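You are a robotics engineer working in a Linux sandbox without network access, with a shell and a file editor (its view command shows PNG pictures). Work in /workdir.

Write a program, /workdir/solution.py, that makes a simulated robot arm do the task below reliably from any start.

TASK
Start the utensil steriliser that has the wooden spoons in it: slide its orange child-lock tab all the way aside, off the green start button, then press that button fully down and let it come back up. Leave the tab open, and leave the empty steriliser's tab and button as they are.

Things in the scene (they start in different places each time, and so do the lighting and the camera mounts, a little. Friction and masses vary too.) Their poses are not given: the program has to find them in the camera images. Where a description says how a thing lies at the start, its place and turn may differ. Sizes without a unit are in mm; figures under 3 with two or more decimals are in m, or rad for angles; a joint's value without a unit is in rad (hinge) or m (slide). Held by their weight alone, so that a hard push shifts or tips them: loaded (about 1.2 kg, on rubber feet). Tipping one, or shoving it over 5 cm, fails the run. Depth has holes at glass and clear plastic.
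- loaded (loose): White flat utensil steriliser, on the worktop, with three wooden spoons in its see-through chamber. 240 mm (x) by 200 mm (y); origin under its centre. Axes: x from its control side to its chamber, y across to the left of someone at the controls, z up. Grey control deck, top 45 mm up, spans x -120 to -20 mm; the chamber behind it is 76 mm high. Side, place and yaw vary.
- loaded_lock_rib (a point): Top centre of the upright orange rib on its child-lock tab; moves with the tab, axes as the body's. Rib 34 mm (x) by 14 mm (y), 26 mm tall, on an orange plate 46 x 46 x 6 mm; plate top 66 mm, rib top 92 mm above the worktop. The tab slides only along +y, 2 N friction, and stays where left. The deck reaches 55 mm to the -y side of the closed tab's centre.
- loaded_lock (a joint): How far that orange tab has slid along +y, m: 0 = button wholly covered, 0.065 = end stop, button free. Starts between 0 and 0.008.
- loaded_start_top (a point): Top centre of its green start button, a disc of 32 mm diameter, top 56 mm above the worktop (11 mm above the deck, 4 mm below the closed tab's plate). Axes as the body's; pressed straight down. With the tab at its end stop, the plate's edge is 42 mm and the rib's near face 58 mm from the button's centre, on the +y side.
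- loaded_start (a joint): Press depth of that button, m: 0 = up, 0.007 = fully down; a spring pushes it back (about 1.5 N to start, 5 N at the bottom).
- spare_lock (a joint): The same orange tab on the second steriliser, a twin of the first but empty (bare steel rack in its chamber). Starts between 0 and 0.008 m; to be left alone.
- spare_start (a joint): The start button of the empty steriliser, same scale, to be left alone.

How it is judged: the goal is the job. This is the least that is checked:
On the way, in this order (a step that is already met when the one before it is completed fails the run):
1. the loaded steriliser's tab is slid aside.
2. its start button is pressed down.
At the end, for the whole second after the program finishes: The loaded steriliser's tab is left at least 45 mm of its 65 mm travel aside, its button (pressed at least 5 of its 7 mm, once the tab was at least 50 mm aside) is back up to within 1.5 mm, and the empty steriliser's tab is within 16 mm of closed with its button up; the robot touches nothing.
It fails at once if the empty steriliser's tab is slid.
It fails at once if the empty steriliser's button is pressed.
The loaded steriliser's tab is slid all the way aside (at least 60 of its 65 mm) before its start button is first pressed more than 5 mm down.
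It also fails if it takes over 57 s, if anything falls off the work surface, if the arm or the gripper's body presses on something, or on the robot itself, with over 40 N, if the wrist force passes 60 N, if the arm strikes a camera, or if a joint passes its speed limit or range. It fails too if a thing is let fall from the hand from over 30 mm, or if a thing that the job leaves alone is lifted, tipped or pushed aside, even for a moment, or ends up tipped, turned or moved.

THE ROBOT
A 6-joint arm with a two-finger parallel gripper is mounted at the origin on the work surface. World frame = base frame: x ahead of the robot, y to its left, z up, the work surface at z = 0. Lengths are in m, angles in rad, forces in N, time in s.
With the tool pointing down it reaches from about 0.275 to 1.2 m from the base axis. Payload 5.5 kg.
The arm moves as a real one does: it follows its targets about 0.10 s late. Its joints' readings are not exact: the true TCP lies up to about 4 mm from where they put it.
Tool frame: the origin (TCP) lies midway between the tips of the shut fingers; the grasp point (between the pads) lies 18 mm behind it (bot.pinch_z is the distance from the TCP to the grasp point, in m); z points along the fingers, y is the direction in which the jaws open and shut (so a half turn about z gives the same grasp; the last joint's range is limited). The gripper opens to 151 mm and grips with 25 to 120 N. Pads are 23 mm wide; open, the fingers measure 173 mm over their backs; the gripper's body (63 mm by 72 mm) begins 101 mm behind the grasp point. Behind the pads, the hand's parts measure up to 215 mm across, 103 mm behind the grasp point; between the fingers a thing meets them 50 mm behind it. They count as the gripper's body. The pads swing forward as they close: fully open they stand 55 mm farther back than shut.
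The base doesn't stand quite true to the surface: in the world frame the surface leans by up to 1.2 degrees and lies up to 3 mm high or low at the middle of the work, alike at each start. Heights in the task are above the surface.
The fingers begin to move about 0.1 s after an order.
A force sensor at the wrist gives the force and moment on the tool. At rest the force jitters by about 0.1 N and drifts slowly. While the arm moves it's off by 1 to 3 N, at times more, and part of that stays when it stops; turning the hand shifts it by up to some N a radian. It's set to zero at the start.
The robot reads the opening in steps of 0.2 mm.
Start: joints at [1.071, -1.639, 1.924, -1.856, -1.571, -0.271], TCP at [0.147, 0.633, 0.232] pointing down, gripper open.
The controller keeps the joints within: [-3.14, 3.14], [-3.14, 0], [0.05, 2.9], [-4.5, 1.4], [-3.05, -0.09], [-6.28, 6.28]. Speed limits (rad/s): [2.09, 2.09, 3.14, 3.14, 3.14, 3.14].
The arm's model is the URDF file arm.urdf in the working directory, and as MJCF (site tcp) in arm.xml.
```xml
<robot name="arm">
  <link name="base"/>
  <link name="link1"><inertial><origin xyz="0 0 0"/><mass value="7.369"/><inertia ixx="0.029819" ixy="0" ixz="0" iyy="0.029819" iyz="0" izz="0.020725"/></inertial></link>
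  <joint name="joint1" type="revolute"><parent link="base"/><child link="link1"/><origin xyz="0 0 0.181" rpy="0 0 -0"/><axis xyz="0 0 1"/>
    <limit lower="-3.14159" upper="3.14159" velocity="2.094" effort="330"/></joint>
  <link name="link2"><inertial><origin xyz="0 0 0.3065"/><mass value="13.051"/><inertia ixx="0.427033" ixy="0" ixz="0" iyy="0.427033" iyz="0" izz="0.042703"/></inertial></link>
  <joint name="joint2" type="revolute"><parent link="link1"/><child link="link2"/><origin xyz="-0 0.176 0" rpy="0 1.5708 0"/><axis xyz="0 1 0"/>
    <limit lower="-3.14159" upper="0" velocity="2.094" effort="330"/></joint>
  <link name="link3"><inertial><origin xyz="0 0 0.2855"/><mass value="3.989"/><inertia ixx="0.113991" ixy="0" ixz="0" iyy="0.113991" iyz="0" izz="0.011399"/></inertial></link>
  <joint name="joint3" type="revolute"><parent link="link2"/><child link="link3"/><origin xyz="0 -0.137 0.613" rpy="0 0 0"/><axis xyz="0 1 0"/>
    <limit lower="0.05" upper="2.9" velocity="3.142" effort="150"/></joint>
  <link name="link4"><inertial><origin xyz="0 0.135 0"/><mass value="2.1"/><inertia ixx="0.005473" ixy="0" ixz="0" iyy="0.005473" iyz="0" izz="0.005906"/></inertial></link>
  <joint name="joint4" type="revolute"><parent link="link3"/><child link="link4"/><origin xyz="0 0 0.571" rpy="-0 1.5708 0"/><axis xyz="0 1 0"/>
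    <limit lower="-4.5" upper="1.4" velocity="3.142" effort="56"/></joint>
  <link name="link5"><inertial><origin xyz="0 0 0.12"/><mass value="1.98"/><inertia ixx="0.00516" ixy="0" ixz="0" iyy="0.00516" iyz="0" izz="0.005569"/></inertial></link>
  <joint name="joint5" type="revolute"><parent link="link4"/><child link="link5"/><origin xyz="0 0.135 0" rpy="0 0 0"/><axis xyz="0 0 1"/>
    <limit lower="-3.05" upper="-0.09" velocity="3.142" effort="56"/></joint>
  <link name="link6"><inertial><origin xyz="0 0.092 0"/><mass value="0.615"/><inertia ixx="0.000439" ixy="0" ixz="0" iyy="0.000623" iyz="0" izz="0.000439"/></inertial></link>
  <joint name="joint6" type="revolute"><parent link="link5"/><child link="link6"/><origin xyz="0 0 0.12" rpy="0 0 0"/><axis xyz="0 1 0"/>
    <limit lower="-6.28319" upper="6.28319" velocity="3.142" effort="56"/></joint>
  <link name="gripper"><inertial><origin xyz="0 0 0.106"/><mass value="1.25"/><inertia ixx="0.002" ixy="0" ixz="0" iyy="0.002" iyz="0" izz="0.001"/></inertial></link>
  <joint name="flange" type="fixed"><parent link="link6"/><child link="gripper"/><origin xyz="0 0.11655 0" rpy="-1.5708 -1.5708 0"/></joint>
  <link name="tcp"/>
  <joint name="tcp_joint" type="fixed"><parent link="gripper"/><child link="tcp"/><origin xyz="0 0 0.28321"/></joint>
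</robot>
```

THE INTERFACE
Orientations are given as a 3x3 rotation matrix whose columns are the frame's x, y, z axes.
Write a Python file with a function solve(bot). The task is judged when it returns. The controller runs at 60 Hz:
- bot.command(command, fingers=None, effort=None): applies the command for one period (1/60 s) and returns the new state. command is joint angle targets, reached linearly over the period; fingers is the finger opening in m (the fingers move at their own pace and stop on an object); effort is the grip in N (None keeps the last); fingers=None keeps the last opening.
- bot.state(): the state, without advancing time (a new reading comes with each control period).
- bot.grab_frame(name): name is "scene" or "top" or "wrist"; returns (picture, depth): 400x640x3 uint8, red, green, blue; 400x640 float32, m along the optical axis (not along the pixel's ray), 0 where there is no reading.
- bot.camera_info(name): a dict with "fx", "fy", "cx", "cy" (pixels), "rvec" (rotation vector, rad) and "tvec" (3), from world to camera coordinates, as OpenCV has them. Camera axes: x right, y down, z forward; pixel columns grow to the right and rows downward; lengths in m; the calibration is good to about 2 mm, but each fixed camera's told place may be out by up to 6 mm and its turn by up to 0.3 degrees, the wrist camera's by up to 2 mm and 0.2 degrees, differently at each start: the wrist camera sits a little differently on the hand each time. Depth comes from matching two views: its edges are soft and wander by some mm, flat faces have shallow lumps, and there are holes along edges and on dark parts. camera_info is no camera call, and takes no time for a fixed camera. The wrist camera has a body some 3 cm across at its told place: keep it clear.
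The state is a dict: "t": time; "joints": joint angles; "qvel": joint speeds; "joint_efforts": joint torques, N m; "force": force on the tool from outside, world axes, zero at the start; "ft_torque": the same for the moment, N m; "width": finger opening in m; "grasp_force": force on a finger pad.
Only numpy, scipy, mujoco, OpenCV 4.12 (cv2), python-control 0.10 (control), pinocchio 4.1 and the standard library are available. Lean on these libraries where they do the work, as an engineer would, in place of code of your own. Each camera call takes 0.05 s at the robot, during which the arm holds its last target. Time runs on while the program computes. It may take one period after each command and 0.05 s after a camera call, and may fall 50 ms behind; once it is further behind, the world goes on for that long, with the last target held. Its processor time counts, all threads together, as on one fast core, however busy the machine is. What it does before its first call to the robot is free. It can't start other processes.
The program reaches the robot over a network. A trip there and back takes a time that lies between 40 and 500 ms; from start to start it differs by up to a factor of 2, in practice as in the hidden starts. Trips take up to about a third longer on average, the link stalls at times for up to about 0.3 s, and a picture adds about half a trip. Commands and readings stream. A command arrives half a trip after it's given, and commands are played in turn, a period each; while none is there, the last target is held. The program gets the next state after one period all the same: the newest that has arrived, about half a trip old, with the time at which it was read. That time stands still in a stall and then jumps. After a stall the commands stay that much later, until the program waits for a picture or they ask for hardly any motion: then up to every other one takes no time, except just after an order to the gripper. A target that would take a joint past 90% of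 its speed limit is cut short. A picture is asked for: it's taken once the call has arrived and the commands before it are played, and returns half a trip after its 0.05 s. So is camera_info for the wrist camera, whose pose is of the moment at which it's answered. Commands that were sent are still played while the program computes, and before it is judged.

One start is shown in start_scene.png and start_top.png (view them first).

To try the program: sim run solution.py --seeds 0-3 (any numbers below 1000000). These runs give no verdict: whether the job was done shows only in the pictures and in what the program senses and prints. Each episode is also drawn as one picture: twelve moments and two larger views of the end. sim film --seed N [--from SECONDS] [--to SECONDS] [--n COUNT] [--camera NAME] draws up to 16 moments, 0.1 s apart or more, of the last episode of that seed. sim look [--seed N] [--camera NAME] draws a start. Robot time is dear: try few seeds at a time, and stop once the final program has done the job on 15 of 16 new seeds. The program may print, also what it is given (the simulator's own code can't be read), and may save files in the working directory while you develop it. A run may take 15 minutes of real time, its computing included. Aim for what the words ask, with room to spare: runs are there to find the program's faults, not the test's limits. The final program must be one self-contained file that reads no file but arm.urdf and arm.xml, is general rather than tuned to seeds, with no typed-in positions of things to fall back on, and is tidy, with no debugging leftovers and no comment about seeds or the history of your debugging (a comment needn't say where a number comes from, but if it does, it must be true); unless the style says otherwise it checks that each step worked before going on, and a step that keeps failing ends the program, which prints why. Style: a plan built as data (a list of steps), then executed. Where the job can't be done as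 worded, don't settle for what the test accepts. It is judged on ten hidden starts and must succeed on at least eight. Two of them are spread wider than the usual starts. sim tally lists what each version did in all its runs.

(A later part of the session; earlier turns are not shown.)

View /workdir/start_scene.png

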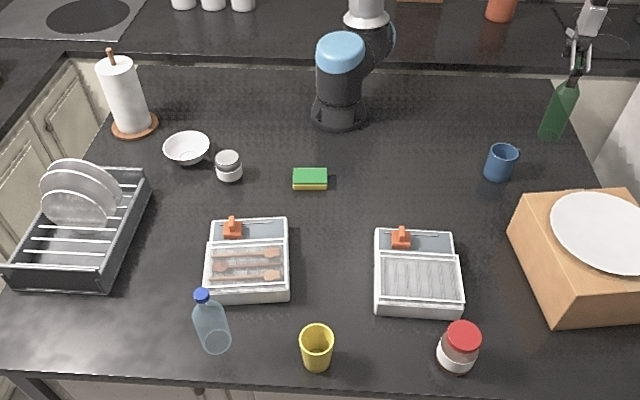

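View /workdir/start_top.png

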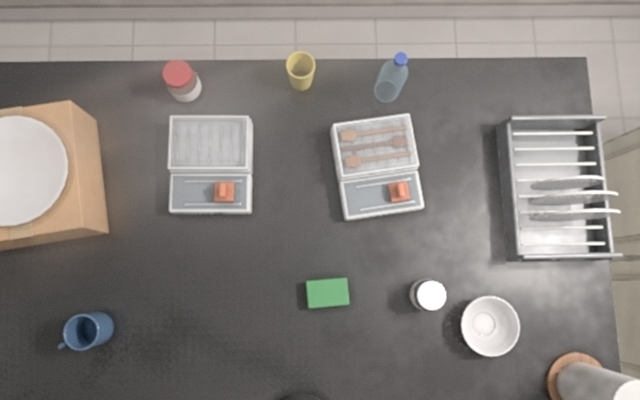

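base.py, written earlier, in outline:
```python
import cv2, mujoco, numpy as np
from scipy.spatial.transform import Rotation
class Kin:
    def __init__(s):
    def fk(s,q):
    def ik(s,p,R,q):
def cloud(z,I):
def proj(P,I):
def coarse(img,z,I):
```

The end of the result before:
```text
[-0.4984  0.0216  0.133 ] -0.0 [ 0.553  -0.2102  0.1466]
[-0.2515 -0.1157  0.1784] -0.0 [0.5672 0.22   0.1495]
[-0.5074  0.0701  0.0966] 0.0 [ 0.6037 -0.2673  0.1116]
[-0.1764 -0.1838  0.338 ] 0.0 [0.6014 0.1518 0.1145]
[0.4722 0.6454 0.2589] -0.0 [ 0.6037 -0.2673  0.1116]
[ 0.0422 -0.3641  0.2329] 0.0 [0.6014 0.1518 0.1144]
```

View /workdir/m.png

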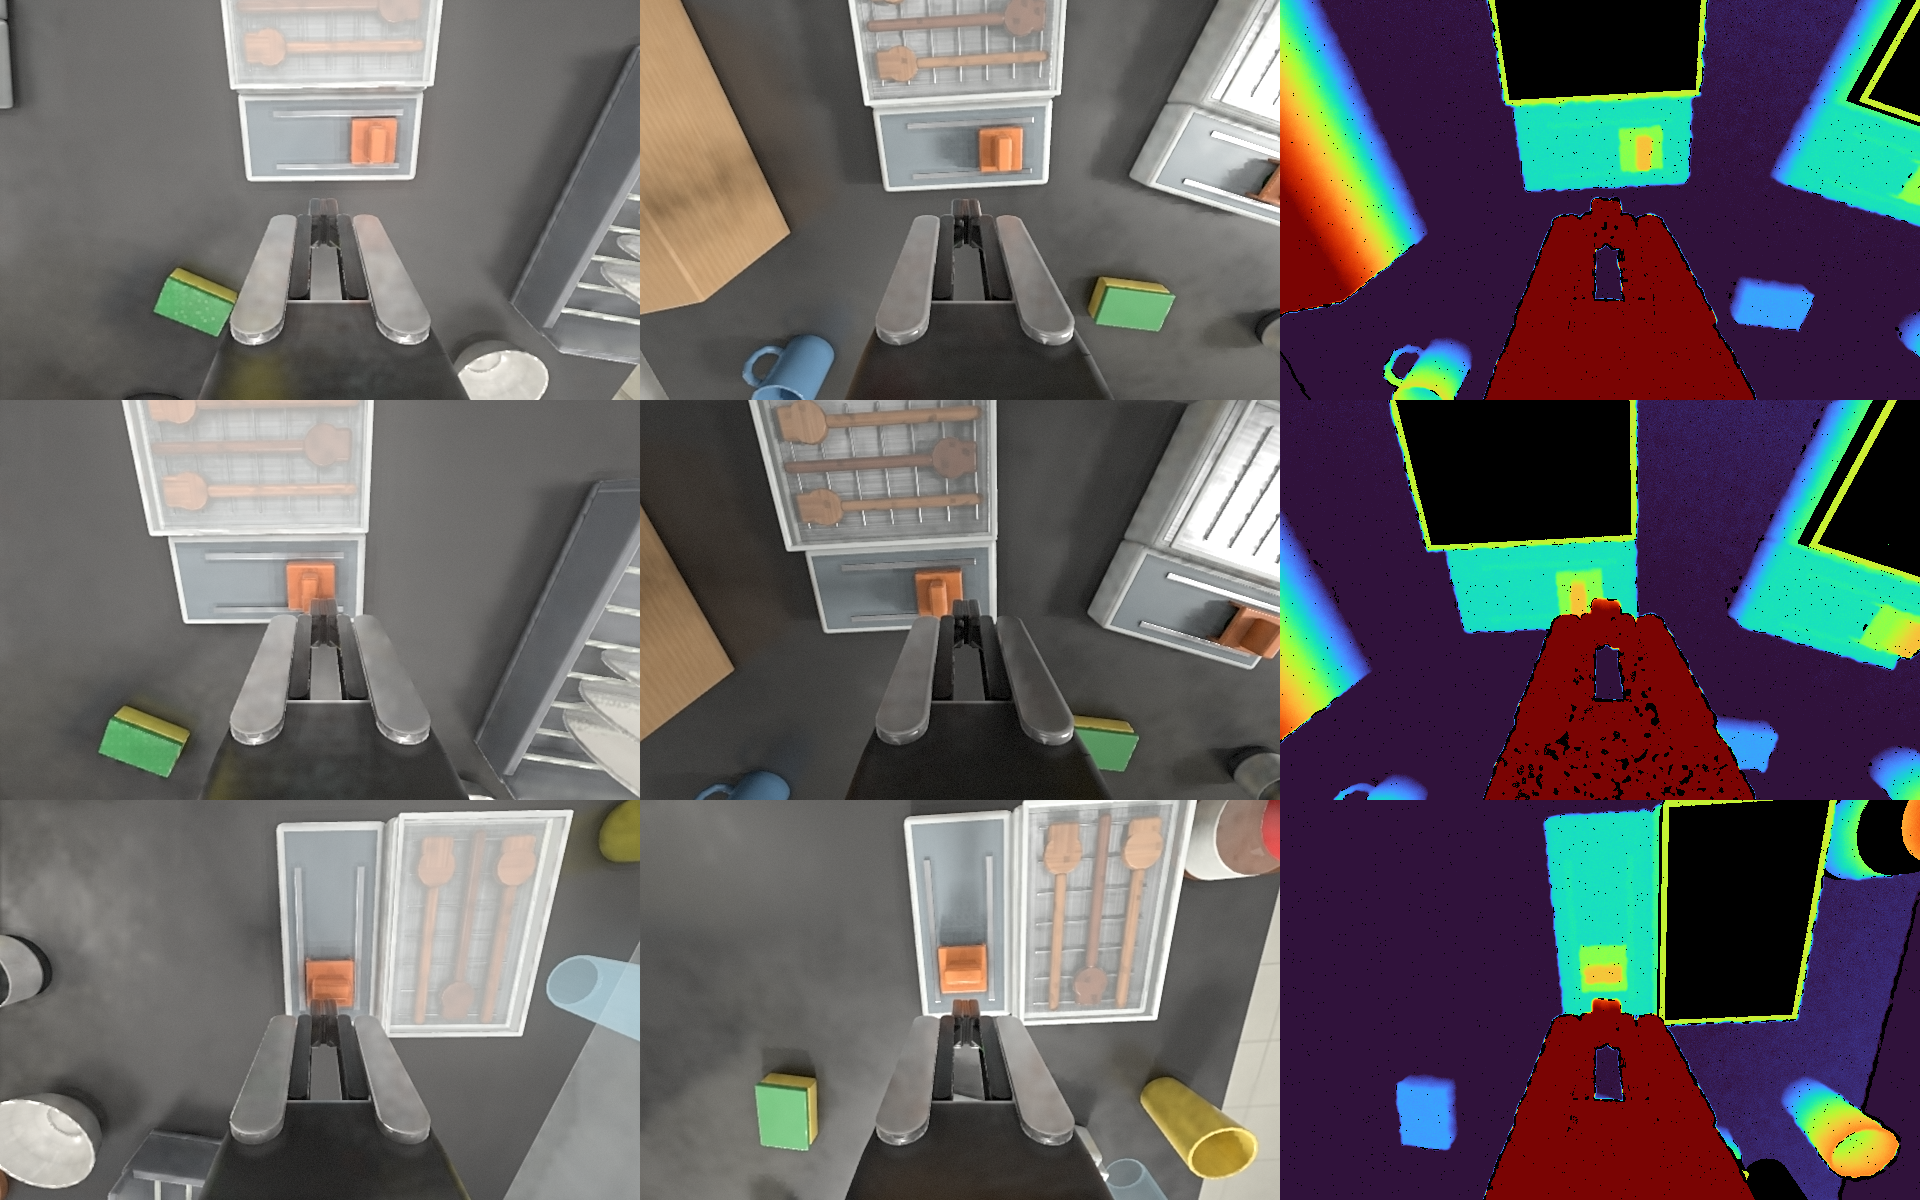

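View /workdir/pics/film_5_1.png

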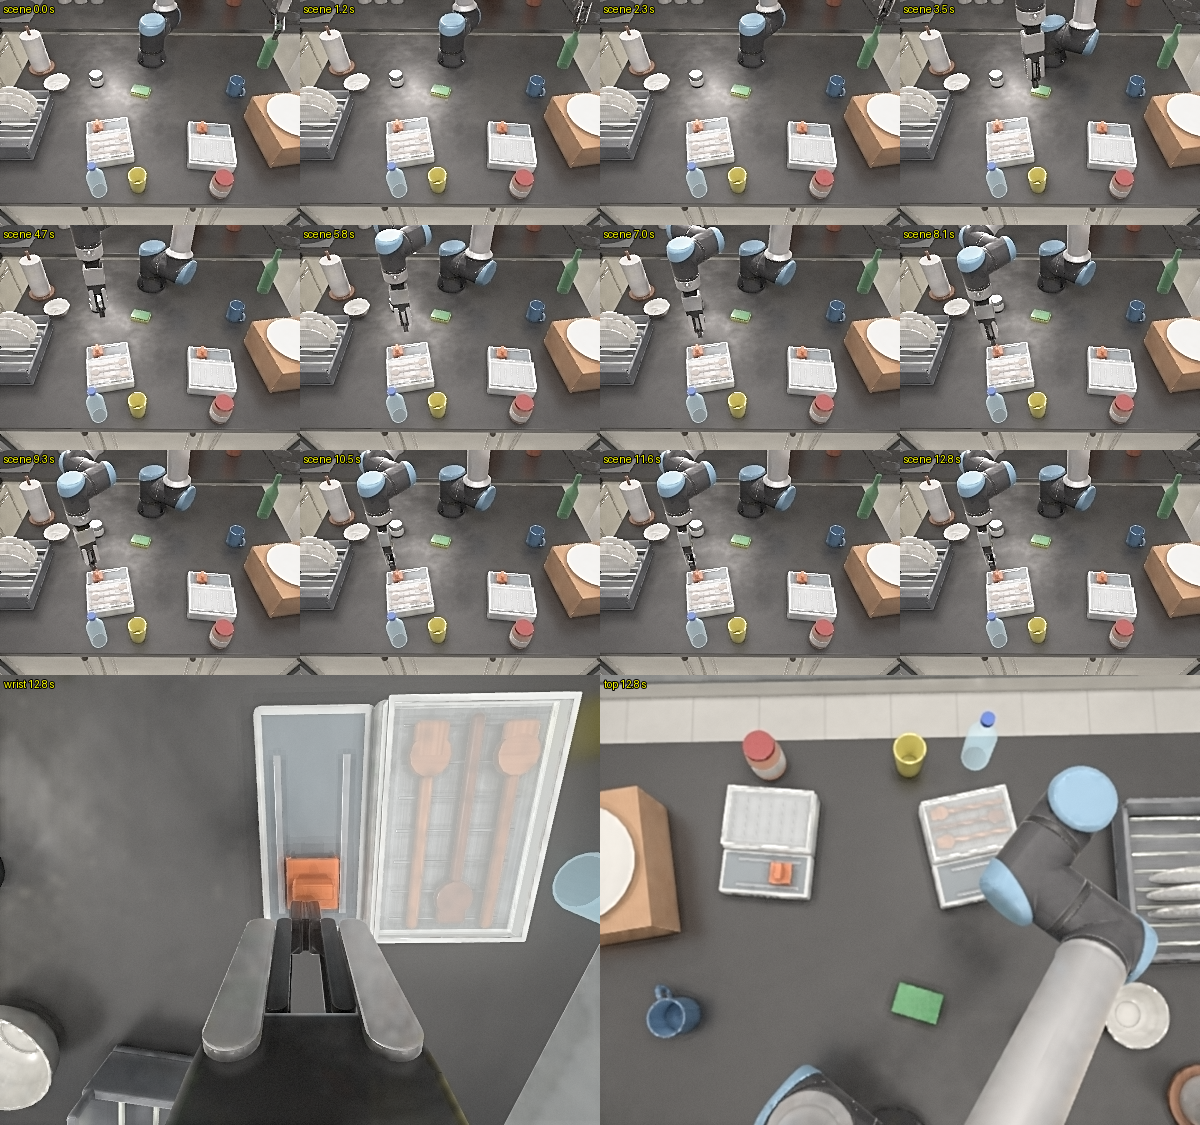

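```bash
cd /workdir; cat > a3.py <<'E'
from base import *
import pickle
np.set_printoptions(precision=4,suppress=True,linewidth=150)
K=Kin();rows=[]
for i in(3,4):
    d=pickle.load(open(f'data/hover_{i}.pk','rb'));(img,z,I),s,sc=d['w'][0]
    B=Rotation.from_euler('z',d['yaw']).as_matrix();o=d['o']
    P=cloud(z,I);L=(P-o)@B
    k=(z>0)&(abs(L[...,0]+.07)<.035)&(abs(L[...,1]-.04)<.04);print('deck',np.percentile(L[k][:,2],[10,50,90]))
    h=np.median(L[k][:,2])
    k=(z>0)&(abs(L[...,0]+.07)<.03)&(abs(L[...,1]+.04)<.03);print(np.histogram(L[k][:,2]-h+.045,np.arange(.04,.1,.002))[0])
    x,y=np.meshgrid(np.arange(0,-.14,-.00033),np.arange(.12,-.12,-.00033),indexing='ij')
    uv=proj(np.dstack([x,y,x*0+h])@B.T+o,I).astype('f4')
    r=cv2.remap(img,uv[...,0],uv[...,1],cv2.INTER_CUBIC)[...,::-1]
    p,R=K.fk(s['joints']);T=(P-p)@R
    for zz in np.arange(0.004,-.07,-.005):
        k=(z>0)&(abs(T[...,2]-zz)<.0025)&(abs(T[...,0])<.03)&(abs(T[...,1])<.07)
        if k.sum()>3: print(round(zz,3),k.sum(),np.percentile(T[k][:,1],[1,99]),np.percentile(T[k][:,0],[10,50,90]))
    rows.append(np.hstack([r,cv2.resize(img[180:265,250:400,::-1],(750,425),interpolation=cv2.INTER_CUBIC)]))
cv2.imwrite('m.png',np.vstack(rows))
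E
python a3.py
```

View /workdir/m.png

```text
deck [0.0509 0.2936 0.3183]
[223 249 261 281 319 330 394 572 524 420 446 499 500 570 617 643 553  21   0   0   0   0   0   0   0   0   0   0   0]
0.004 12 [-0.0113  0.0115] [0.0036 0.009  0.0099]
-0.001 20 [-0.0446  0.0178] [0.0003 0.0103 0.0114]
-0.006 27 [-0.041   0.0207] [0.0024 0.0118 0.0124]
-0.011 54 [-0.0118  0.0133] [0.0046 0.0122 0.0128]
-0.016 63 [-0.0112  0.0239] [0.0054 0.012  0.0128]
-0.021 59 [-0.0315  0.0217] [0.011  0.0121 0.0129]
-0.026 70 [-0.0316  0.0548] [0.0041 0.0123 0.0131]
-0.031 78 [-0.0303  0.0357] [-0.0136  0.0122  0.0134]
-0.036 264 [-0.0214  0.02  ] [-0.0078  0.0052  0.013 ]
-0.041 371 [-0.0164  0.0172] [-0.0065  0.0073  0.0129]
-0.046 263 [-0.0242  0.0197] [-0.0042  0.0042  0.014 ]
-0.051 172 [-0.0393  0.0314] [-0.004   0.0121  0.0147]
-0.056 140 [-0.0363  0.0307] [-0.0043  0.0139  0.0149]
-0.061 176 [-0.0339  0.0349] [0.0018 0.0142 0.0208]
-0.066 282 [-0.0373  0.031 ] [0.0087 0.0148 0.0217]
deck [0.046  0.2925 0.3178]
[248 250 269 288 331 338 373 506 646 428 452 513 497 548 610 650 713 130   0   0   0   0   0   0   0   0   0   0   0]
0.004 8 [-0.0106  0.0344] [0.0006 0.0078 0.0089]
-0.001 20 [-0.0092  0.032 ] [0.0036 0.0096 0.0105]
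-0.006 30 [-0.019  0.03 ] [0.0011 0.011  0.0122]
-0.011 46 [-0.0409  0.0101] [0.0106 0.0115 0.0129]
-0.016 59 [-0.0162  0.0377] [0.0026 0.0117 0.0127]
-0.021 63 [-0.0095  0.0204] [0.011  0.0119 0.0127]
-0.026 78 [-0.0366  0.0387] [0.0052 0.0119 0.0127]
-0.031 92 [-0.0172  0.0277] [0.0052 0.0113 0.0127]
-0.036 235 [-0.0259  0.0214] [-0.0077  0.0075  0.0124]
-0.041 380 [-0.0152  0.0229] [-0.0066  0.0068  0.0122]
-0.046 251 [-0.0333  0.0346] [-0.0062  0.003   0.0136]
-0.051 155 [-0.0339  0.0316] [-0.0034  0.0125  0.014 ]
-0.056 138 [-0.031   0.0303] [0.0012 0.0131 0.0151]
-0.061 172 [-0.0402  0.0405] [0.005  0.0135 0.0201]
-0.066 266 [-0.0319  0.0317] [0.0091 0.0146 0.0209]
```

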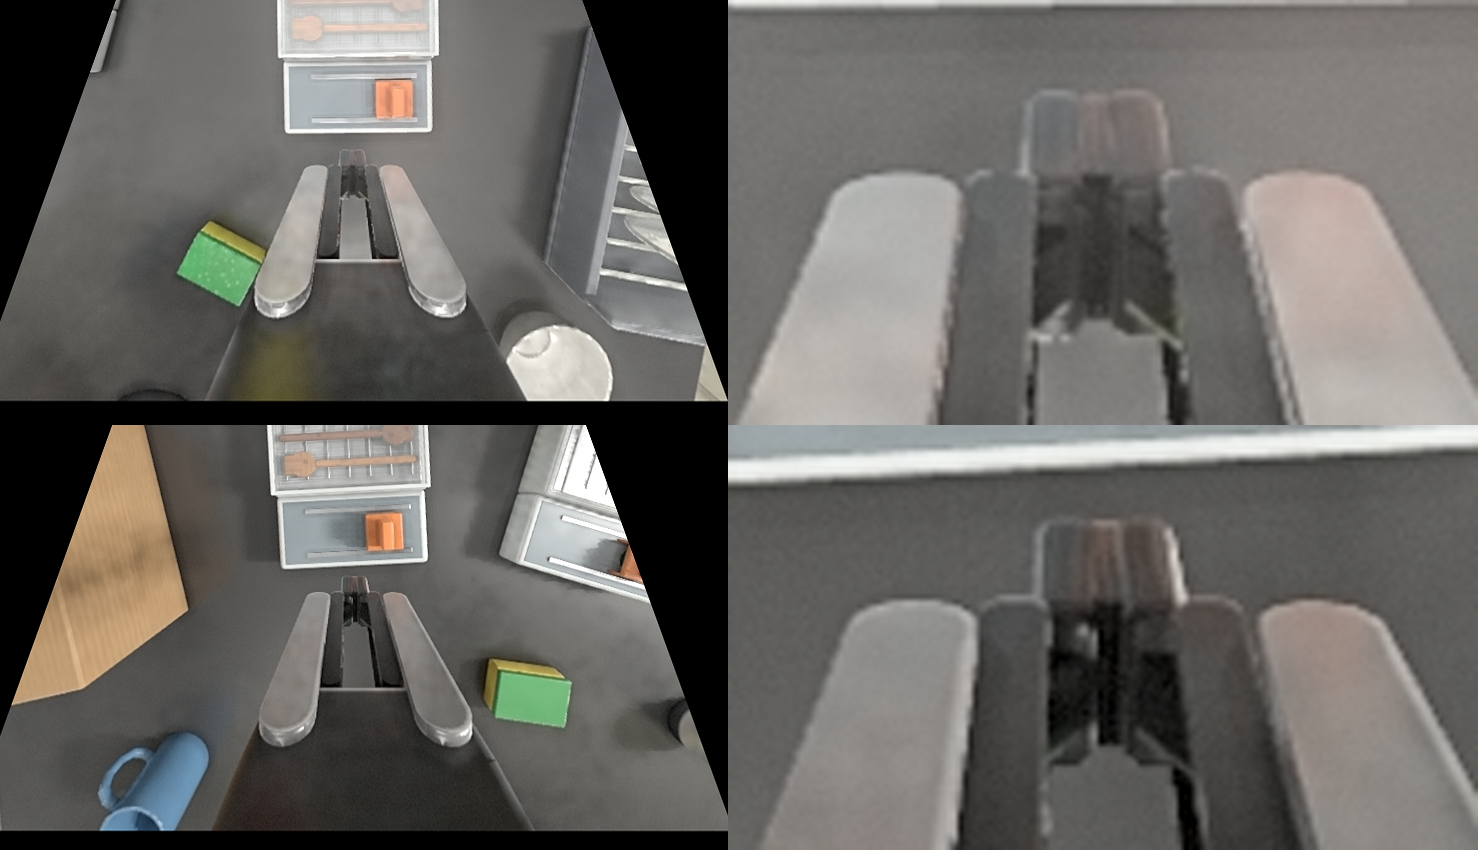

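```bash
cd /workdir; cat > solution.py <<'E'
"""Start the steriliser that holds the spoons: slide its tab aside, press its button.

The top camera picks the steriliser, the wrist camera measures it and checks the
results, and the shut fingertips push the tab and the button until the wrist force
shows their end stops.  PLAN, near the end of the file, lists the steps.
Units are m, rad, N and s.  "Body frame" is the steriliser's own frame.
"""
from collections import namedtuple
from dataclasses import dataclass, replace
from pathlib import Path

import cv2
import mujoco
import numpy as np
from scipy.spatial.transform import Rotation

# The steriliser, in its body frame.
FRONT_X, HALF_WIDTH = -0.120, 0.100
DECK_Z, CHAMBER_Z, PLATE_Z, BUTTON_Z = 0.045, 0.076, 0.066, 0.056
CONTROL_X, CLOSED_Y = -0.070, -0.045    # centre of the button and of the closed tab
PLATE_SIZE, RIB_HALF, BUTTON_RADIUS = 0.046, 0.007, 0.016
TAB_TRAVEL, BUTTON_TRAVEL = 0.065, 0.007

# The robot.
RATE = 60
JOINT_SPEED = 0.55 * np.array([2.09, 2.09, 3.14, 3.14, 3.14, 3.14])
TIP_HALF = 0.0115                       # half the thickness of the shut fingertips
GRIP = 60
HAND_IN_BODY = np.diag([1.0, -1.0, -1.0])   # pointing down, camera over the chamber

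# How the job is done.
TRAVEL_Z = 0.40                         # TCP height that clears the clutter
VIEWPOINT = (-0.115, 0.0, 0.150)        # TCP, body frame: the whole deck is in view
CLEAR_Z = 0.115                         # TCP height that clears the rib
PUSH_Z = 0.075                          # TCP height between the plate and the rib's top
TAB_STOP_FORCE = 4.5                    # more than the tab's friction
BUTTON_STOP_FORCE = 8.0                 # more than the button's spring
MIN_WOOD = 0.04                         # share of a loaded chamber that looks like wood
LAST_RETRY_TIME = 42.0


class StepFailed(Exception):
    """A step did not have its effect; the message says why."""


def require(condition, reason):
    if not condition:
        raise StepFailed(reason)


# ---------------------------------------------------------------- geometry

@dataclass(frozen=True)
class Pose:
    """A body frame, in the world frame."""
    origin: np.ndarray
    axes: np.ndarray

    def to_world(self, points):
        return np.asarray(points) @ self.axes.T + self.origin

    def to_body(self, points):
        return (np.asarray(points) - self.origin) @ self.axes

    def shifted(self, offset):
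        return replace(self, origin=self.to_world(offset))

    def turned(self, angle, pivot):
        axes = self.axes @ Rotation.from_euler("z", angle).as_matrix()
        return Pose(self.to_world(pivot) - axes @ pivot, axes)


def grid(xs, ys, z):
    """Points of a level patch, indexed [x, y]."""
    x, y = np.meshgrid(xs, ys, indexing="ij")
    return np.dstack([x, y, np.full_like(x, z)])


class View:
    """One picture with its depth and calibration."""

    def __init__(self, bot, name):
        picture, self.depth = bot.grab_frame(name)
        info = bot.camera_info(name)
        self.rotation = Rotation.from_rotvec(np.ravel(info["rvec"])).as_matrix()
        self.shift = np.ravel(info["tvec"])
        self.focal = np.array([info["fx"], info["fy"]])
        self.centre = np.array([info["cx"], info["cy"]])

        hue, saturation, _ = cv2.split(cv2.cvtColor(picture, cv2.COLOR_RGB2HSV))
        self.orange = (hue >= 3) & (hue <= 17) & (saturation > 80)
        self.green = (hue >= 45) & (hue <= 88) & (saturation > 60)
        red, green, blue = cv2.split(picture.astype(np.float32))
        self.brightness = (red + green + blue) / 3
        self.warmth = (red - blue) / (3 * self.brightness + 1)

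        rows, columns = np.indices(self.depth.shape)
        rays = np.dstack([(columns - self.centre[0]) / self.focal[0],
                          (rows - self.centre[1]) / self.focal[1], np.ones(rows.shape)])
        self.points = (rays * self.depth[..., None] - self.shift) @ self.rotation
        self.valid = self.depth > 0

    def sample(self, layer, patch):
        """Values of a float32 image layer where a patch of world points is seen."""
        seen = patch @ self.rotation.T + self.shift
        pixels = (seen[..., :2] / seen[..., 2:] * self.focal + self.centre).astype(np.float32)
        return cv2.remap(layer, pixels, None, cv2.INTER_LINEAR, borderMode=cv2.BORDER_REPLICATE)


# -------------------------------------------------------------- perception

def fit_worktop(view):
    """A frame whose xy plane is the worktop."""
    points = view.points[::5, ::5][view.valid[::5, ::5]]
    points = points[np.abs(points[:, 2]) < 0.035]
    require(len(points) > 500, "the worktop is not in the depth picture")
    design = np.column_stack([points[:, :2], np.ones(len(points))])
    keep = np.ones(len(points), bool)
    for tolerance in (0.015, 0.008, 0.005, 0.005):
        plane = np.linalg.lstsq(design[keep], points[keep, 2], rcond=None)[0]
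        keep = np.abs(design @ plane - points[:, 2]) < tolerance
    tilt = Rotation.from_rotvec([plane[1], -plane[0], 0.0])
    return Pose(np.array([0.0, 0.0, plane[2]]), tilt.as_matrix())


def blobs(mask, min_pixels):
    """The mask's connected parts, largest first."""
    _, labels, stats, _ = cv2.connectedComponentsWithStats(mask.astype(np.uint8))
    areas = stats[1:, cv2.CC_STAT_AREA]
    return [labels == i + 1 for i in np.argsort(-areas) if areas[i] >= min_pixels]


def wood_share(view, body):
    """Share of the chamber's near part that is warmer in colour than its background."""
    patch = grid(np.linspace(0.0, 0.085, 40), np.linspace(-0.075, 0.075, 60), 0.06)
    warmth = view.sample(view.warmth, body.to_world(patch))
    return float(np.mean(warmth > np.percentile(warmth, 25) + 0.04))


def find_sterilisers(view):
    """Rough poses of all orange tabs that have a deck beside and a chamber behind them."""
    worktop = fit_worktop(view)
    local = worktop.to_body(view.points)
    height = local[..., 2]
    at_deck = (view.valid & (np.abs(height - DECK_Z) < 0.012)).astype(np.float32)
    see_through = (~view.valid).astype(np.float32)
    deck = grid(np.linspace(-0.118, -0.028, 12), np.linspace(0.0, 0.098, 14), DECK_Z)
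    chamber = grid(np.linspace(-0.014, 0.114, 16), np.linspace(-0.094, 0.094, 22), CHAMBER_Z)
    tab = np.array([CONTROL_X, CLOSED_Y + 0.004, 0.0])
    yaws = np.radians(np.arange(-180, 180, 3))

    found = []
    for blob in blobs(view.orange & view.valid & (height > 0.05) & (height < 0.105), 60):
        if blob.sum() > 900:
            continue
        unturned = worktop.shifted(local[blob].mean(axis=0) * [1, 1, 0] - tab)
        poses = (unturned.turned(yaw, tab) for yaw in yaws)
        fit = np.array([view.sample(at_deck, pose.to_world(deck)).mean()
                        + view.sample(see_through, pose.to_world(chamber)).mean()
                        for pose in poses])
        if fit.max() > 1.4:
            weights = np.maximum(fit - fit.max() + 0.1, 0)
            found.append(unturned.turned(np.angle(weights @ np.exp(1j * yaws)), tab))
    return found


def measure_tab(view, body):
    """Centre of the tab's plate, body frame, from its outline in a close picture."""
    local = body.to_body(view.points)
    near = np.all(np.abs(local - [CONTROL_X, 0.0, 0.075]) < [0.045, 0.1, 0.03], axis=-1)
    parts = blobs(view.orange & view.valid & near, 300)
    require(parts, "the orange tab is not in view")
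    centre = np.append(local[parts[0]][:, :2].mean(axis=0), PLATE_Z)
    along, across = np.linspace(-0.034, 0.034, 273), np.linspace(-0.018, 0.018, 19)
    for axis, patch in ((0, grid(along, across, 0.0)), (1, grid(across, along, 0.0))):
        profile = np.median(view.sample(view.warmth, body.to_world(patch + centre)), axis=1 - axis)
        low, high = np.percentile(profile, [10, 60])
        first, last = along[profile > (low + high) / 2][[0, -1]]
        require(abs(last - first - PLATE_SIZE) < 0.008, "the tab's outline has the wrong size")
        centre[axis] += (first + last) / 2
    return centre


def deck_height(view, body):
    """Height of the deck in the given body frame, measured all round the tab."""
    local = body.to_body(view.points[view.valid])
    near = np.all(np.abs(local - [CONTROL_X, 0.0, DECK_Z]) < [0.04, 0.085, 0.018], axis=-1)
    require(near.sum() > 1500, "the deck is not in the depth picture")
    return float(np.median(local[near, 2]))


def fit_deck(view, body):
    """Refine a body pose on the deck's height and on its three outer white edges."""
    body = body.shifted([0.0, 0.0, deck_height(view, body) - DECK_Z])
    tab = measure_tab(view, body)
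    slid = np.clip(tab[1] - CLOSED_Y, 0.0, TAB_TRAVEL)
    body = body.shifted([tab[0] - CONTROL_X, tab[1] - CLOSED_Y - slid, 0.0])

    pivot = np.array([CONTROL_X, 0.0, 0.0])
    offsets = np.linspace(-0.02, 0.02, 161)
    xs, ys = np.linspace(-0.11, -0.035, 20), np.linspace(-0.085, 0.085, 40)
    front = grid(FRONT_X + offsets, ys, DECK_Z)
    left, right = (grid(xs, side * HALF_WIDTH + offsets, DECK_Z) for side in (1, -1))

    def brightening(pose, patch, axis):
        profile = view.sample(view.brightness, pose.to_world(patch)).mean(axis=axis)
        return np.convolve(profile, np.repeat([1, -1], 8) / 8, "valid")

    fits = []
    for angle in np.radians(np.arange(-8, 8.01, 0.25)):
        pose = body.turned(angle, pivot)
        steps = np.array([brightening(pose, front, 1), -brightening(pose, left, 0),
                          brightening(pose, right, 0)])
        fits.append((steps.max(axis=1).sum(), pose, steps))
    _, pose, steps = max(fits, key=lambda fit: fit[0])
    dx, dy_left, dy_right = np.convolve(offsets, np.ones(16) / 16, "valid")[steps.argmax(axis=1)]
    require(steps.max(axis=1).min() > 12 and abs(dy_left - dy_right) < 0.008,
            "the deck's edges are not clear")
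    return pose.shifted([dx, (dy_left + dy_right) / 2, 0.0])


def measure_button(view, body):
    """Centre of the green button's top, body frame, with its measured height."""
    offsets = np.linspace(-0.028, 0.028, 113)
    patch = grid(CONTROL_X + offsets, CLOSED_Y + offsets, BUTTON_Z)
    green = view.sample(view.green.astype(np.float32), body.to_world(patch)) > 0.5
    parts = blobs(green, 0.6 * np.pi * (BUTTON_RADIUS / (offsets[1] - offsets[0])) ** 2)
    require(parts, "the green button is not uncovered")
    centre = patch[parts[0]].mean(axis=0)
    local = body.to_body(view.points[view.valid & view.green])
    top = local[np.linalg.norm(local[:, :2] - centre[:2], axis=1) < 0.6 * BUTTON_RADIUS]
    require(len(top) > 20, "the button is not in the depth picture")
    return np.append(centre[:2], np.median(top[:, 2]))


# ------------------------------------------------------------------ motion

Push = namedtuple("Push", "distance force")


class Arm:
    """Streams joint targets, with the fingers shut."""

    def __init__(self, bot):
        self.bot = bot
        self.model = mujoco.MjModel.from_xml_string(Path("arm.xml").read_text())
        self.data = mujoco.MjData(self.model)
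        self.site = self.model.site("tcp").id
        self.state = bot.state()
        self.target = np.array(self.state["joints"])
        self.rest_force = np.zeros(3)
        self.rest_error = np.zeros(3)

    def forward(self, joints):
        self.data.qpos[:] = joints
        mujoco.mj_kinematics(self.model, self.data)
        return (self.data.site_xpos[self.site].copy(),
                self.data.site_xmat[self.site].reshape(3, 3).copy())

    def inverse(self, position, axes):
        joints, jacobian = self.target.copy(), np.zeros((6, 6))
        for _ in range(80):
            at, turn = self.forward(joints)
            error = np.append(position - at, Rotation.from_matrix(axes @ turn.T).as_rotvec())
            if np.abs(error).max() < 1e-6:
                low, high = self.model.jnt_range.T
                require(np.all((joints > low) & (joints < high)), "a joint would pass its range")
                return joints
            mujoco.mj_comPos(self.model, self.data)
            mujoco.mj_jacSite(self.model, self.data, jacobian[:3], jacobian[3:], self.site)
            step = np.linalg.lstsq(jacobian, error, rcond=1e-4)[0]
            joints += step * min(1.0, 0.3 / np.abs(step).max())
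        raise StepFailed("the place is out of reach")

    def send(self, joints):
        self.target = joints
        self.state = self.bot.command(joints, fingers=0.0, effort=GRIP)

    def measured_position(self):
        return self.forward(self.state["joints"])[0] - self.rest_error

    @staticmethod
    def ramp(seconds):
        """Minimum-jerk fractions of a move; their peak rate is 1.875 times the mean."""
        s = np.linspace(0, 1, int(np.ceil(seconds * RATE)) + 1)[1:]
        return s ** 3 * (10 - 15 * s + 6 * s ** 2)

    def swing(self, position, axes):
        """Move in joint space."""
        start = self.target
        change = self.inverse(position, axes) - start
        for s in self.ramp(max(1.0, 1.875 * np.max(np.abs(change) / JOINT_SPEED))):
            self.send(start + s * change)

    def line(self, position, axes, speed):
        """Move the TCP in a straight line, at a mean speed."""
        start, turn = self.forward(self.target)
        rotation = Rotation.from_matrix(axes @ turn.T).as_rotvec()
        for s in self.ramp(max(0.4, np.linalg.norm(position - start) / speed)):
            self.send(self.inverse(start + s * (position - start),
                                   Rotation.from_rotvec(s * rotation).as_matrix() @ turn))

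    def hold(self, seconds):
        for _ in range(int(seconds * RATE)):
            self.send(self.target)

    def tare(self):
        """Wait until the readings show the arm at rest, then zero force and position error."""
        goal = self.forward(self.target)[0]
        forces, errors = {}, {}
        for _ in range(3 * RATE):
            self.send(self.target)
            error = self.forward(self.state["joints"])[0] - goal
            if np.linalg.norm(error) < 0.001 and np.abs(self.state["qvel"]).max() < 0.01:
                forces[self.state["t"]], errors[self.state["t"]] = self.state["force"], error
            if len(forces) >= 14:
                self.rest_force = np.mean(list(forces.values())[-8:], axis=0)
                self.rest_error = np.mean(list(errors.values())[-4:], axis=0)
                return
        raise StepFailed("the arm does not come to rest at its target")

    def push(self, goal, stop_force, lead, speed):
        """Advance until the goal or until resisted with stop_force; returns the trace.

        The target never runs more than `lead` ahead of the last position read, which
        bounds the overshoot into a hard stop whatever the network's delay.
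        """
        start, axes = self.forward(self.target)
        length = np.linalg.norm(goal - start)
        direction = (goal - start) / length
        sent, trace, read_at = 0.0, [], None
        for _ in range(int(RATE * (2 + length / lead))):
            if self.state["t"] != read_at:
                read_at = self.state["t"]
                force = np.asarray(self.state["force"]) - self.rest_force
                require(np.linalg.norm(force) < 25, "the fingers met something unexpected")
                trace.append(Push(self.measured_position() @ direction, -force @ direction))
            done = trace[-1].distance - start @ direction
            if len(trace) >= 3 and min(p.force for p in trace[-3:]) > stop_force:
                break
            if done > length - 0.0003:
                break
            sent = max(sent, min(sent + speed / RATE, done + lead, length))
            self.send(self.inverse(start + sent * direction, axes))
        return trace


# ------------------------------------------------------------------- steps

class Job:
    """What is known so far, and the actions and checks that the plan is made of."""

    def __init__(self, bot):
        self.bot = bot
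        self.arm = Arm(bot)
        self.body = None        # pose of the loaded steriliser
        self.view = None        # latest wrist picture
        self.tab = None         # centre of its tab's plate, body frame
        self.button = None      # centre of its button's top, body frame
        self.trace = []         # readings of the current push

    def place(self, anchor, x, y, z):
        """World point at height z above the worktop, (x, y) from a named body point."""
        base = {"body": (0.0, 0.0), "tab": self.tab, "button": self.button,
                "here": self.body.to_body(self.arm.forward(self.arm.target)[0]),
                "stop": (CONTROL_X, CLOSED_Y + TAB_TRAVEL)}[anchor]
        return self.body.to_world([base[0] + x, base[1] + y, z])

    def hand_axes(self):
        return self.body.axes @ HAND_IN_BODY

    # Actions.

    def survey(self):
        view = View(self.bot, "top")
        ranked = sorted(((wood_share(view, pose), pose) for pose in find_sterilisers(view)),
                        key=lambda item: -item[0])
        require(ranked, "no steriliser is in the top picture")
        shares = [share for share, _ in ranked] + [0.0]
        require(shares[0] > max(MIN_WOOD, 2 * shares[1]), "no steriliser clearly holds the spoons")
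        self.body = ranked[0][1]

    def rise(self, height):
        position, axes = self.arm.forward(self.arm.target)
        self.arm.line(np.append(position[:2], max(height, position[2])), axes, 0.18)

    def swing(self, *where):
        self.arm.swing(self.place(*where), self.hand_axes())

    def move(self, anchor, x, y, z, speed):
        self.arm.line(self.place(anchor, x, y, z), self.hand_axes(), speed)

    def look(self):
        self.arm.hold(0.35)
        self.view = View(self.bot, "wrist")
        self.body = fit_deck(self.view, self.body)
        self.tab = measure_tab(self.view, self.body)

    def tare(self):
        self.arm.tare()
        self.trace = []

    def push(self, anchor, x, y, z, stop_force, lead, speed):
        self.trace += self.arm.push(self.place(anchor, x, y, z), stop_force, lead, speed)

    def hold(self, seconds):
        self.arm.hold(seconds)

    # Checks.

    def spoons_are_inside(self):
        require(wood_share(self.view, self.body) > MIN_WOOD, "no spoons show from close by")

    def fingers_are_shut(self):
        require(self.arm.state["width"] < 0.003, "the fingers did not shut")

    def tab_is_open(self):
        self.button = measure_button(self.view, self.body)
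        slid = self.tab[1] - CLOSED_Y
        require(slid > TAB_TRAVEL - 0.003, f"the tab is only {slid * 1000:.0f} mm aside")

    def button_bottomed(self):
        require(self.trace[-1].force > BUTTON_STOP_FORCE, "the button's stop was not felt")
        touch = max((p.distance for p in self.trace if p.force < 1.0), default=np.inf)
        stroke = self.trace[-1].distance - touch
        require(stroke > BUTTON_TRAVEL - 0.0015, f"the button gave only {stroke * 1000:.1f} mm")

    def button_is_up(self):
        sunk = BUTTON_Z - self.button[2]
        require(sunk < BUTTON_TRAVEL / 2, f"the button stays {sunk * 1000:.1f} mm down")


Step = namedtuple("Step", "name actions tries")

TOUCH_Y = -RIB_HALF - TIP_HALF      # TCP relative to the tab's centre when touching the rib
BACK_TO_VIEW = [(Job.move, "here", 0, 0, CLEAR_Z, 0.10), (Job.move, "body", *VIEWPOINT, 0.12)]

PLAN = [
    Step("find the steriliser with the spoons", [
        (Job.survey,),
    ], tries=3),
    Step("bring the shut hand over it", [
        (Job.rise, TRAVEL_Z),
        (Job.swing, "body", *VIEWPOINT[:2], TRAVEL_Z - 0.05),
        (Job.move, "body", *VIEWPOINT, 0.18),
    ], tries=1),
    Step("measure its deck and tab", [
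        (Job.move, "body", *VIEWPOINT, 0.12),
        (Job.look,),
        (Job.spoons_are_inside,),
        (Job.fingers_are_shut,),
    ], tries=3),
    Step("slide the tab to its end stop", [
        (Job.move, "tab", 0, TOUCH_Y - 0.009, CLEAR_Z, 0.12),
        (Job.move, "tab", 0, TOUCH_Y - 0.009, PUSH_Z, 0.06),
        (Job.tare,),
        (Job.push, "stop", 0, TOUCH_Y - 0.005, PUSH_Z, 7.0, 0.015, 0.03),
        (Job.push, "stop", 0, TOUCH_Y + 0.005, PUSH_Z, TAB_STOP_FORCE, 0.0008, 0.004),
        (Job.move, "here", 0, -0.008, PUSH_Z, 0.03),
        *BACK_TO_VIEW,
        (Job.look,),
        (Job.tab_is_open,),
    ], tries=3),
    Step("press the button fully down", [
        (Job.move, "button", 0, 0, CLEAR_Z, 0.12),
        (Job.move, "button", 0, 0, BUTTON_Z + 0.006, 0.06),
        (Job.tare,),
        (Job.push, "button", 0, 0, BUTTON_Z - 0.008, 2.5, 0.0025, 0.008),
        (Job.push, "button", 0, 0, BUTTON_Z - 0.013, BUTTON_STOP_FORCE, 0.0008, 0.004),
        (Job.hold, 0.2),
        (Job.move, "here", 0, 0, BUTTON_Z + 0.006, 0.02),
        (Job.button_bottomed,),
    ], tries=2),
    Step("withdraw and see the tab open and the button up", [
        *BACK_TO_VIEW,
        (Job.look,),
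        (Job.tab_is_open,),
        (Job.button_is_up,),
    ], tries=2),
]


def run_step(job, step):
    """Try a step until it works; after a failure the hand lifts clear.  Returns success."""
    for attempt in range(1, step.tries + 1):
        try:
            for action, *arguments in step.actions:
                action(job, *arguments)
            return True
        except StepFailed as failure:
            print(f"'{step.name}', try {attempt} of {step.tries}: {failure}")
            job.rise(VIEWPOINT[2])
            if job.arm.state["t"] > LAST_RETRY_TIME:
                print("no time is left for another try")
                break
    return False


def solve(bot):
    job = Job(bot)
    for step in PLAN:
        if not run_step(job, step):
            print(f"stopped: could not {step.name}")
            return
    print("done: the tab is open, and the button was pressed and is up again")
E
cat > off.py <<'E'
import pickle,time,glob,numpy as np,solution as S
np.set_printoptions(precision=4,suppress=True,linewidth=150)
class B:
    def __init__(s,f): s.f=f
    def grab_frame(s,n): return s.f[:2]
    def camera_info(s,n): return s.f[2]
yaw=lambda p:np.degrees(np.arctan2(p.axes[1,0],p.axes[0,0]))
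if __name__=='__main__':
  for f in sorted(glob.glob('data/start*')+glob.glob('data/hover*')):
    d=pickle.load(open(f,'rb'));t=time.time();v=S.View(B(d['top']),'top');u=S.find_sterilisers(v)
    print(f,[(p.origin,yaw(p).round(1),S.wood_share(v,p)) for p in u],time.time()-t)
    if 'w' in d:
        b=max(u,key=lambda p:S.wood_share(v,p));t=time.time();w=S.View(B(d['w'][0][0]),'wrist')
        for k in range(2):
            b=S.fit_deck(w,b);print('   ',b.origin,yaw(b),S.measure_tab(w,b),S.wood_share(w,b),time.time()-t)
E
python off.py
```

```text
data/hover_3.pk [(array([ 0.6634, -0.1936, -0.0034]), np.float64(7.9), 0.0575), (array([ 0.6822,  0.2724, -0.0039]), np.float64(-9.1), 0.0)] 0.14470505714416504
    [ 0.673  -0.1965  0.003 ] 10.696434261313986 [-0.0717 -0.0437  0.066 ] 0.20125 0.16686224937438965
    [ 0.6732 -0.1965  0.0033] 10.696434261313986 [-0.0719 -0.0437  0.066 ] 0.18166666666666667 0.2957580089569092
data/hover_4.pk [(array([ 0.6194, -0.1375,  0.0015]), np.float64(-24.8), 0.0), (array([ 0.6764,  0.2114, -0.0003]), np.float64(-4.1), 0.21708333333333332)] 0.0917818546295166
    [0.6773 0.2133 0.0012] -1.837376495440325 [-0.0733 -0.0386  0.066 ] 0.3954166666666667 0.14008092880249023
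    [0.6771 0.213  0.0013] -2.0873758449839497 [-0.073  -0.0386  0.066 ] 0.38875 0.2769956588745117
data/start_0.pk [(array([ 0.6634, -0.1936, -0.0034]), np.float64(7.9), 0.0575), (array([ 0.6822,  0.2724, -0.0039]), np.float64(-9.1), 0.0)] 0.07800865173339844
data/start_1.pk [(array([ 0.6405, -0.1886,  0.0005]), np.float64(14.2), 0.14458333333333334), (array([ 0.6358,  0.152 , -0.0027]), np.float64(-8.3), 0.0)] 0.0901634693145752
data/start_2.pk [(array([ 0.6194, -0.1375,  0.0015]), np.float64(-24.8), 0.0), (array([ 0.6764,  0.2114, -0.0003]), np.float64(-4.1), 0.21708333333333332)] 0.07929396629333496
```

```bash
cd /workdir; cat > a4.py <<'E'
from off import *
import cv2
rows=[]
for f in sorted(glob.glob('data/start*')+glob.glob('data/hover*')):
    d=pickle.load(open(f,'rb'));v=S.View(B(d['top']),'top');u=S.find_sterilisers(v)
    def c(v,p):
        w=v.sample(v.warmth,p.to_world(S.grid(np.linspace(0,.085,40),np.linspace(-.075,.075,60),.06)));return np.percentile(w,[25,85,95])
    print([c(v,p) for p in u])
    if 'w' in d:
        b=max(u,key=lambda p:S.wood_share(v,p));w=S.View(B(d['w'][0][0]),'wrist');b=S.fit_deck(w,b);t=S.measure_tab(w,b);print('w',c(w,b))
        r=[]
        for z in(.045,.066):
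            im=w.sample(d['w'][0][0][0],b.to_world(S.grid(np.arange(0,-.13,-.0003),np.arange(.11,-.11,-.0003),z)))[...,::-1].copy()
            px=lambda x,y:(int(round((.11-y)/.0003)),int(round(-x/.0003)))
            if z<.05: cv2.rectangle(im,px(-.02,.1),px(-.12,-.1),(0,0,255))
            else: cv2.rectangle(im,px(t[0]+.023,t[1]+.023),px(t[0]-.023,t[1]-.023),(255,0,0))
            r.append(im)
        rows.append(np.hstack(r))
cv2.imwrite('m.png',np.vstack(rows))
E
python a4.py
```

View /workdir/m.png

```text
[array([0.0109, 0.0406, 0.0543]), array([0.0032, 0.004 , 0.0046])]
w [0.0044 0.0454 0.061 ]
[array([0.0055, 0.0064, 0.0069]), array([0.0131, 0.0618, 0.0834])]
w [0.0018 0.0863 0.1137]
[array([0.0109, 0.0406, 0.0543]), array([0.0032, 0.004 , 0.0046])]
[array([0.016 , 0.0557, 0.0731]), array([0.0068, 0.0074, 0.0079])]
[array([0.0055, 0.0064, 0.0069]), array([0.0131, 0.0618, 0.0834])]
```

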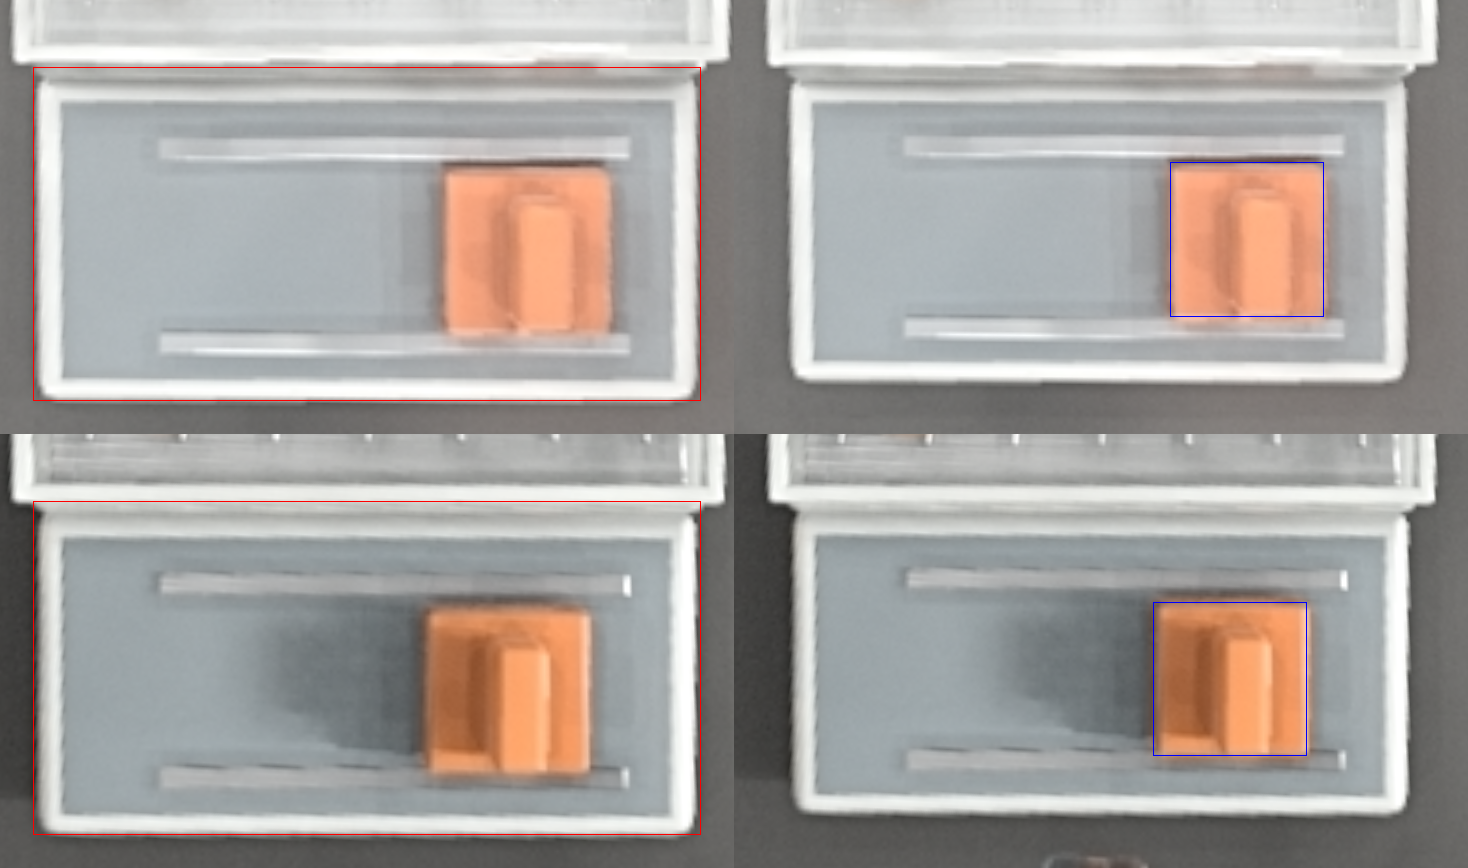

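```bash
cd /workdir; python - <<'E'
s=open('solution.py').read()
def rep(a,b):
    global s
    assert a in s,a
    s=s.replace(a,b)
rep("-0.070, -0.045 ","-0.072, -0.045 ")
rep("MIN_WOOD = 0.04                         # share of a loaded chamber that looks like wood","MIN_WOOD = 0.015                        # least colour contrast that counts as spoons")
rep('''"""Share of the chamber's near part that is warmer in colour than its background."""''','''"""How much warmer in colour the chamber's warmest parts are than its background."""''')
rep("    return float(np.mean(warmth > np.percentile(warmth, 25) + 0.04))","    return float(np.percentile(warmth, 92) - np.percentile(warmth, 25))")
rep("wood_share","wood_contrast")
rep("shares = [share for share, _ in ranked]","wood = [contrast for contrast, _ in ranked]")
rep("shares[0] > max(MIN_WOOD, 2 * shares[1])","wood[0] > max(MIN_WOOD, 2 * wood[1])")
rep('''    body = body.shifted([0.0, 0.0, deck_height(view, body) - DECK_Z])
    tab = measure_tab(view, body)
    slid = np.clip(tab[1] - CLOSED_Y, 0.0, TAB_TRAVEL)
    body = body.shifted([tab[0] - CONTROL_X, tab[1] - CLOSED_Y - slid, 0.0])

''','''    body = body.shifted([0.0, 0.0, deck_height(view, body) - DECK_Z])
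''')
rep("abs(dy_left - dy_right) < 0.008","abs(dy_left - dy_right) < 0.01")
rep("    tab = np.array([CONTROL_X, CLOSED_Y + 0.004, 0.0])\n","    tab = START_TAB * [1, 1, 0]\n")
rep("TAB_TRAVEL, BUTTON_TRAVEL = 0.065, 0.007\n","TAB_TRAVEL, BUTTON_TRAVEL = 0.065, 0.007\nSTART_TAB = np.array([CONTROL_X, CLOSED_Y + 0.004, PLATE_Z])    # middle of its starting range\n")
rep('''        self.view = View(self.bot, "wrist")
''','''        self.view = View(self.bot, "wrist")

    def centre_on_tab(self):
        self.body = self.body.shifted(measure_tab(self.view, self.body) - START_TAB)

    def measure(self):
''')
rep('''        (Job.look,),
        (Job.spoons''','''        (Job.look,),
        (Job.centre_on_tab,),
        (Job.measure,),
        (Job.spoons''')
rep('''        (Job.look,),
        (Job.tab_is''','''        (Job.look,),
        (Job.measure,),
        (Job.tab_is''')
open('solution.py','w').write(s)
E
sed -i 's/wood_share/wood_contrast/g' off.py
cat > tail.py <<'E'

import pickle as _pk, os as _os
_solve=solve
class _Spy:
    def __init__(s,b): s.b=b;s.log=[];s.frames=[];s.tag=''
    def command(s,q,**k):
        r=s.b.command(q,**k);s.log.append((s.tag,np.array(q),r));return r
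    def state(s): return s.b.state()
    def grab_frame(s,n):
        f=s.b.grab_frame(n);s.frames.append([n,f[0],f[1]]);return f
    def camera_info(s,n):
        i=s.b.camera_info(n);s.frames[-1].append(i);return i
def solve(bot):
    np.set_printoptions(precision=1,suppress=True)
    spy=_Spy(bot);notes=[]
    def wrap(f):
        def g(job,*a):
            spy.tag=f'{len(notes)}:{f.__name__}';notes.append(job.body);f(job,*a);n=f.__name__;t='%.1f'%job.arm.state['t']
            if n=='measure': print(t,'body',job.body.origin*1e3,'yaw %.2f'%np.degrees(np.arctan2(job.body.axes[1,0],job.body.axes[0,0])),'slid %.1f'%((job.tab[1]-CLOSED_Y)*1e3),'wood %.3f'%wood_contrast(job.view,job.body))
            if n=='tab_is_open': print(t,'button',job.button*1e3,'tab-button',(job.tab-job.button)*1e3)
            if n=='push': print(t,'push to',job.body.to_body(job.arm.measured_position())*1e3,'F %.1f max %.1f'%(job.trace[-1].force,max(p.force for p in job.trace)))
            if n=='button_bottomed': print('stroke %.1f'%(1e3*(job.trace[-1].distance-max(p.distance for p in job.trace if p.force<1))))
        return g
    for i,st in enumerate(PLAN): PLAN[i]=st._replace(actions=[(wrap(a[0]),*a[1:]) for a in st.actions])
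    _solve(spy)
    name='data/run_%03d.pk'%len(_os.listdir('data'));print(name)
    _pk.dump((spy.log,spy.frames,[None if b is None else (b.origin,b.axes) for b in notes]),open(name,'wb'))
E
cat solution.py tail.py > dev.py; sim run dev.py --seeds 1-2
```

```text
seed 1: ran (27.14 s, 0.33 s of it while the program computed)
  peaks (forces smoothed over 0.04 s; joint_speed as a share of its limit): {'wrist_N': 16.72, 'joint_speed': 0.55}
  printed:
    5.9 body [ 673.1 -196.5    3.3] yaw 10.70 slid 1.2 wood 0.052
    11.0 push to [-72.2  -3.8  74.9] F 1.9 max 2.9
    15.6 push to [-72.1   6.3  75. ] F 3.2 max 3.4
    17.2 body [ 672.9 -193.     3.7] yaw 9.95 slid 64.9 wood 0.056
    17.2 button [-73.2 -44.3  55.2] tab-button [ 0.4 64.3 10.8]
    21.1 push to [-73.1 -44.4  53.1] F 2.7 max 2.7
    22.8 push to [-73.1 -44.5  48.3] F 9.4 max 9.4
    stroke 7.3
    25.2 body [ 673.  -192.7    3.6] yaw 10.20 slid 65.0 wood 0.057
    25.2 button [-73.4 -44.5  55.4] tab-button [ 0.5 64.4 10.6]
    done: the tab is open, and the button was pressed and is up again
    data/run_005.pk
seed 2: ran (38.54 s, 0.35 s of it while the program computed)
  peaks (forces smoothed over 0.04 s; joint_speed as a share of its limit): {'wrist_N': 19.13, 'joint_speed': 0.54}
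  printed:
    4.8 body [677.1 213.1   1.3] yaw -2.00 slid 6.2 wood 0.107
    10.3 push to [-72.3  -3.8  74.8] F 2.2 max 3.1
    24.8 push to [-72.1   6.1  74.9] F 3.8 max 4.6
    26.5 body [677.6 215.7   1.4] yaw -2.50 slid 65.0 wood 0.110
    26.5 button [-73.3 -43.7  55. ] tab-button [ 0.5 63.7 11. ]
    31.7 push to [-73.3 -43.7  52.4] F 2.6 max 2.9
    33.8 push to [-73.2 -43.7  48. ] F 9.1 max 9.1
    stroke 7.2
    36.2 body [677.7 215.7   1.4] yaw -2.50 slid 65.1 wood 0.109
    36.2 button [-73.4 -43.7  55.1] tab-button [ 0.2 63.8 10.9]
    done: the tab is open, and the button was pressed and is up again
    data/run_006.pk
seed 1 drawn, picture: /workdir/pics/film_7_1.png
seed 2 drawn, picture: /workdir/pics/film_7_2.png
2 run
```

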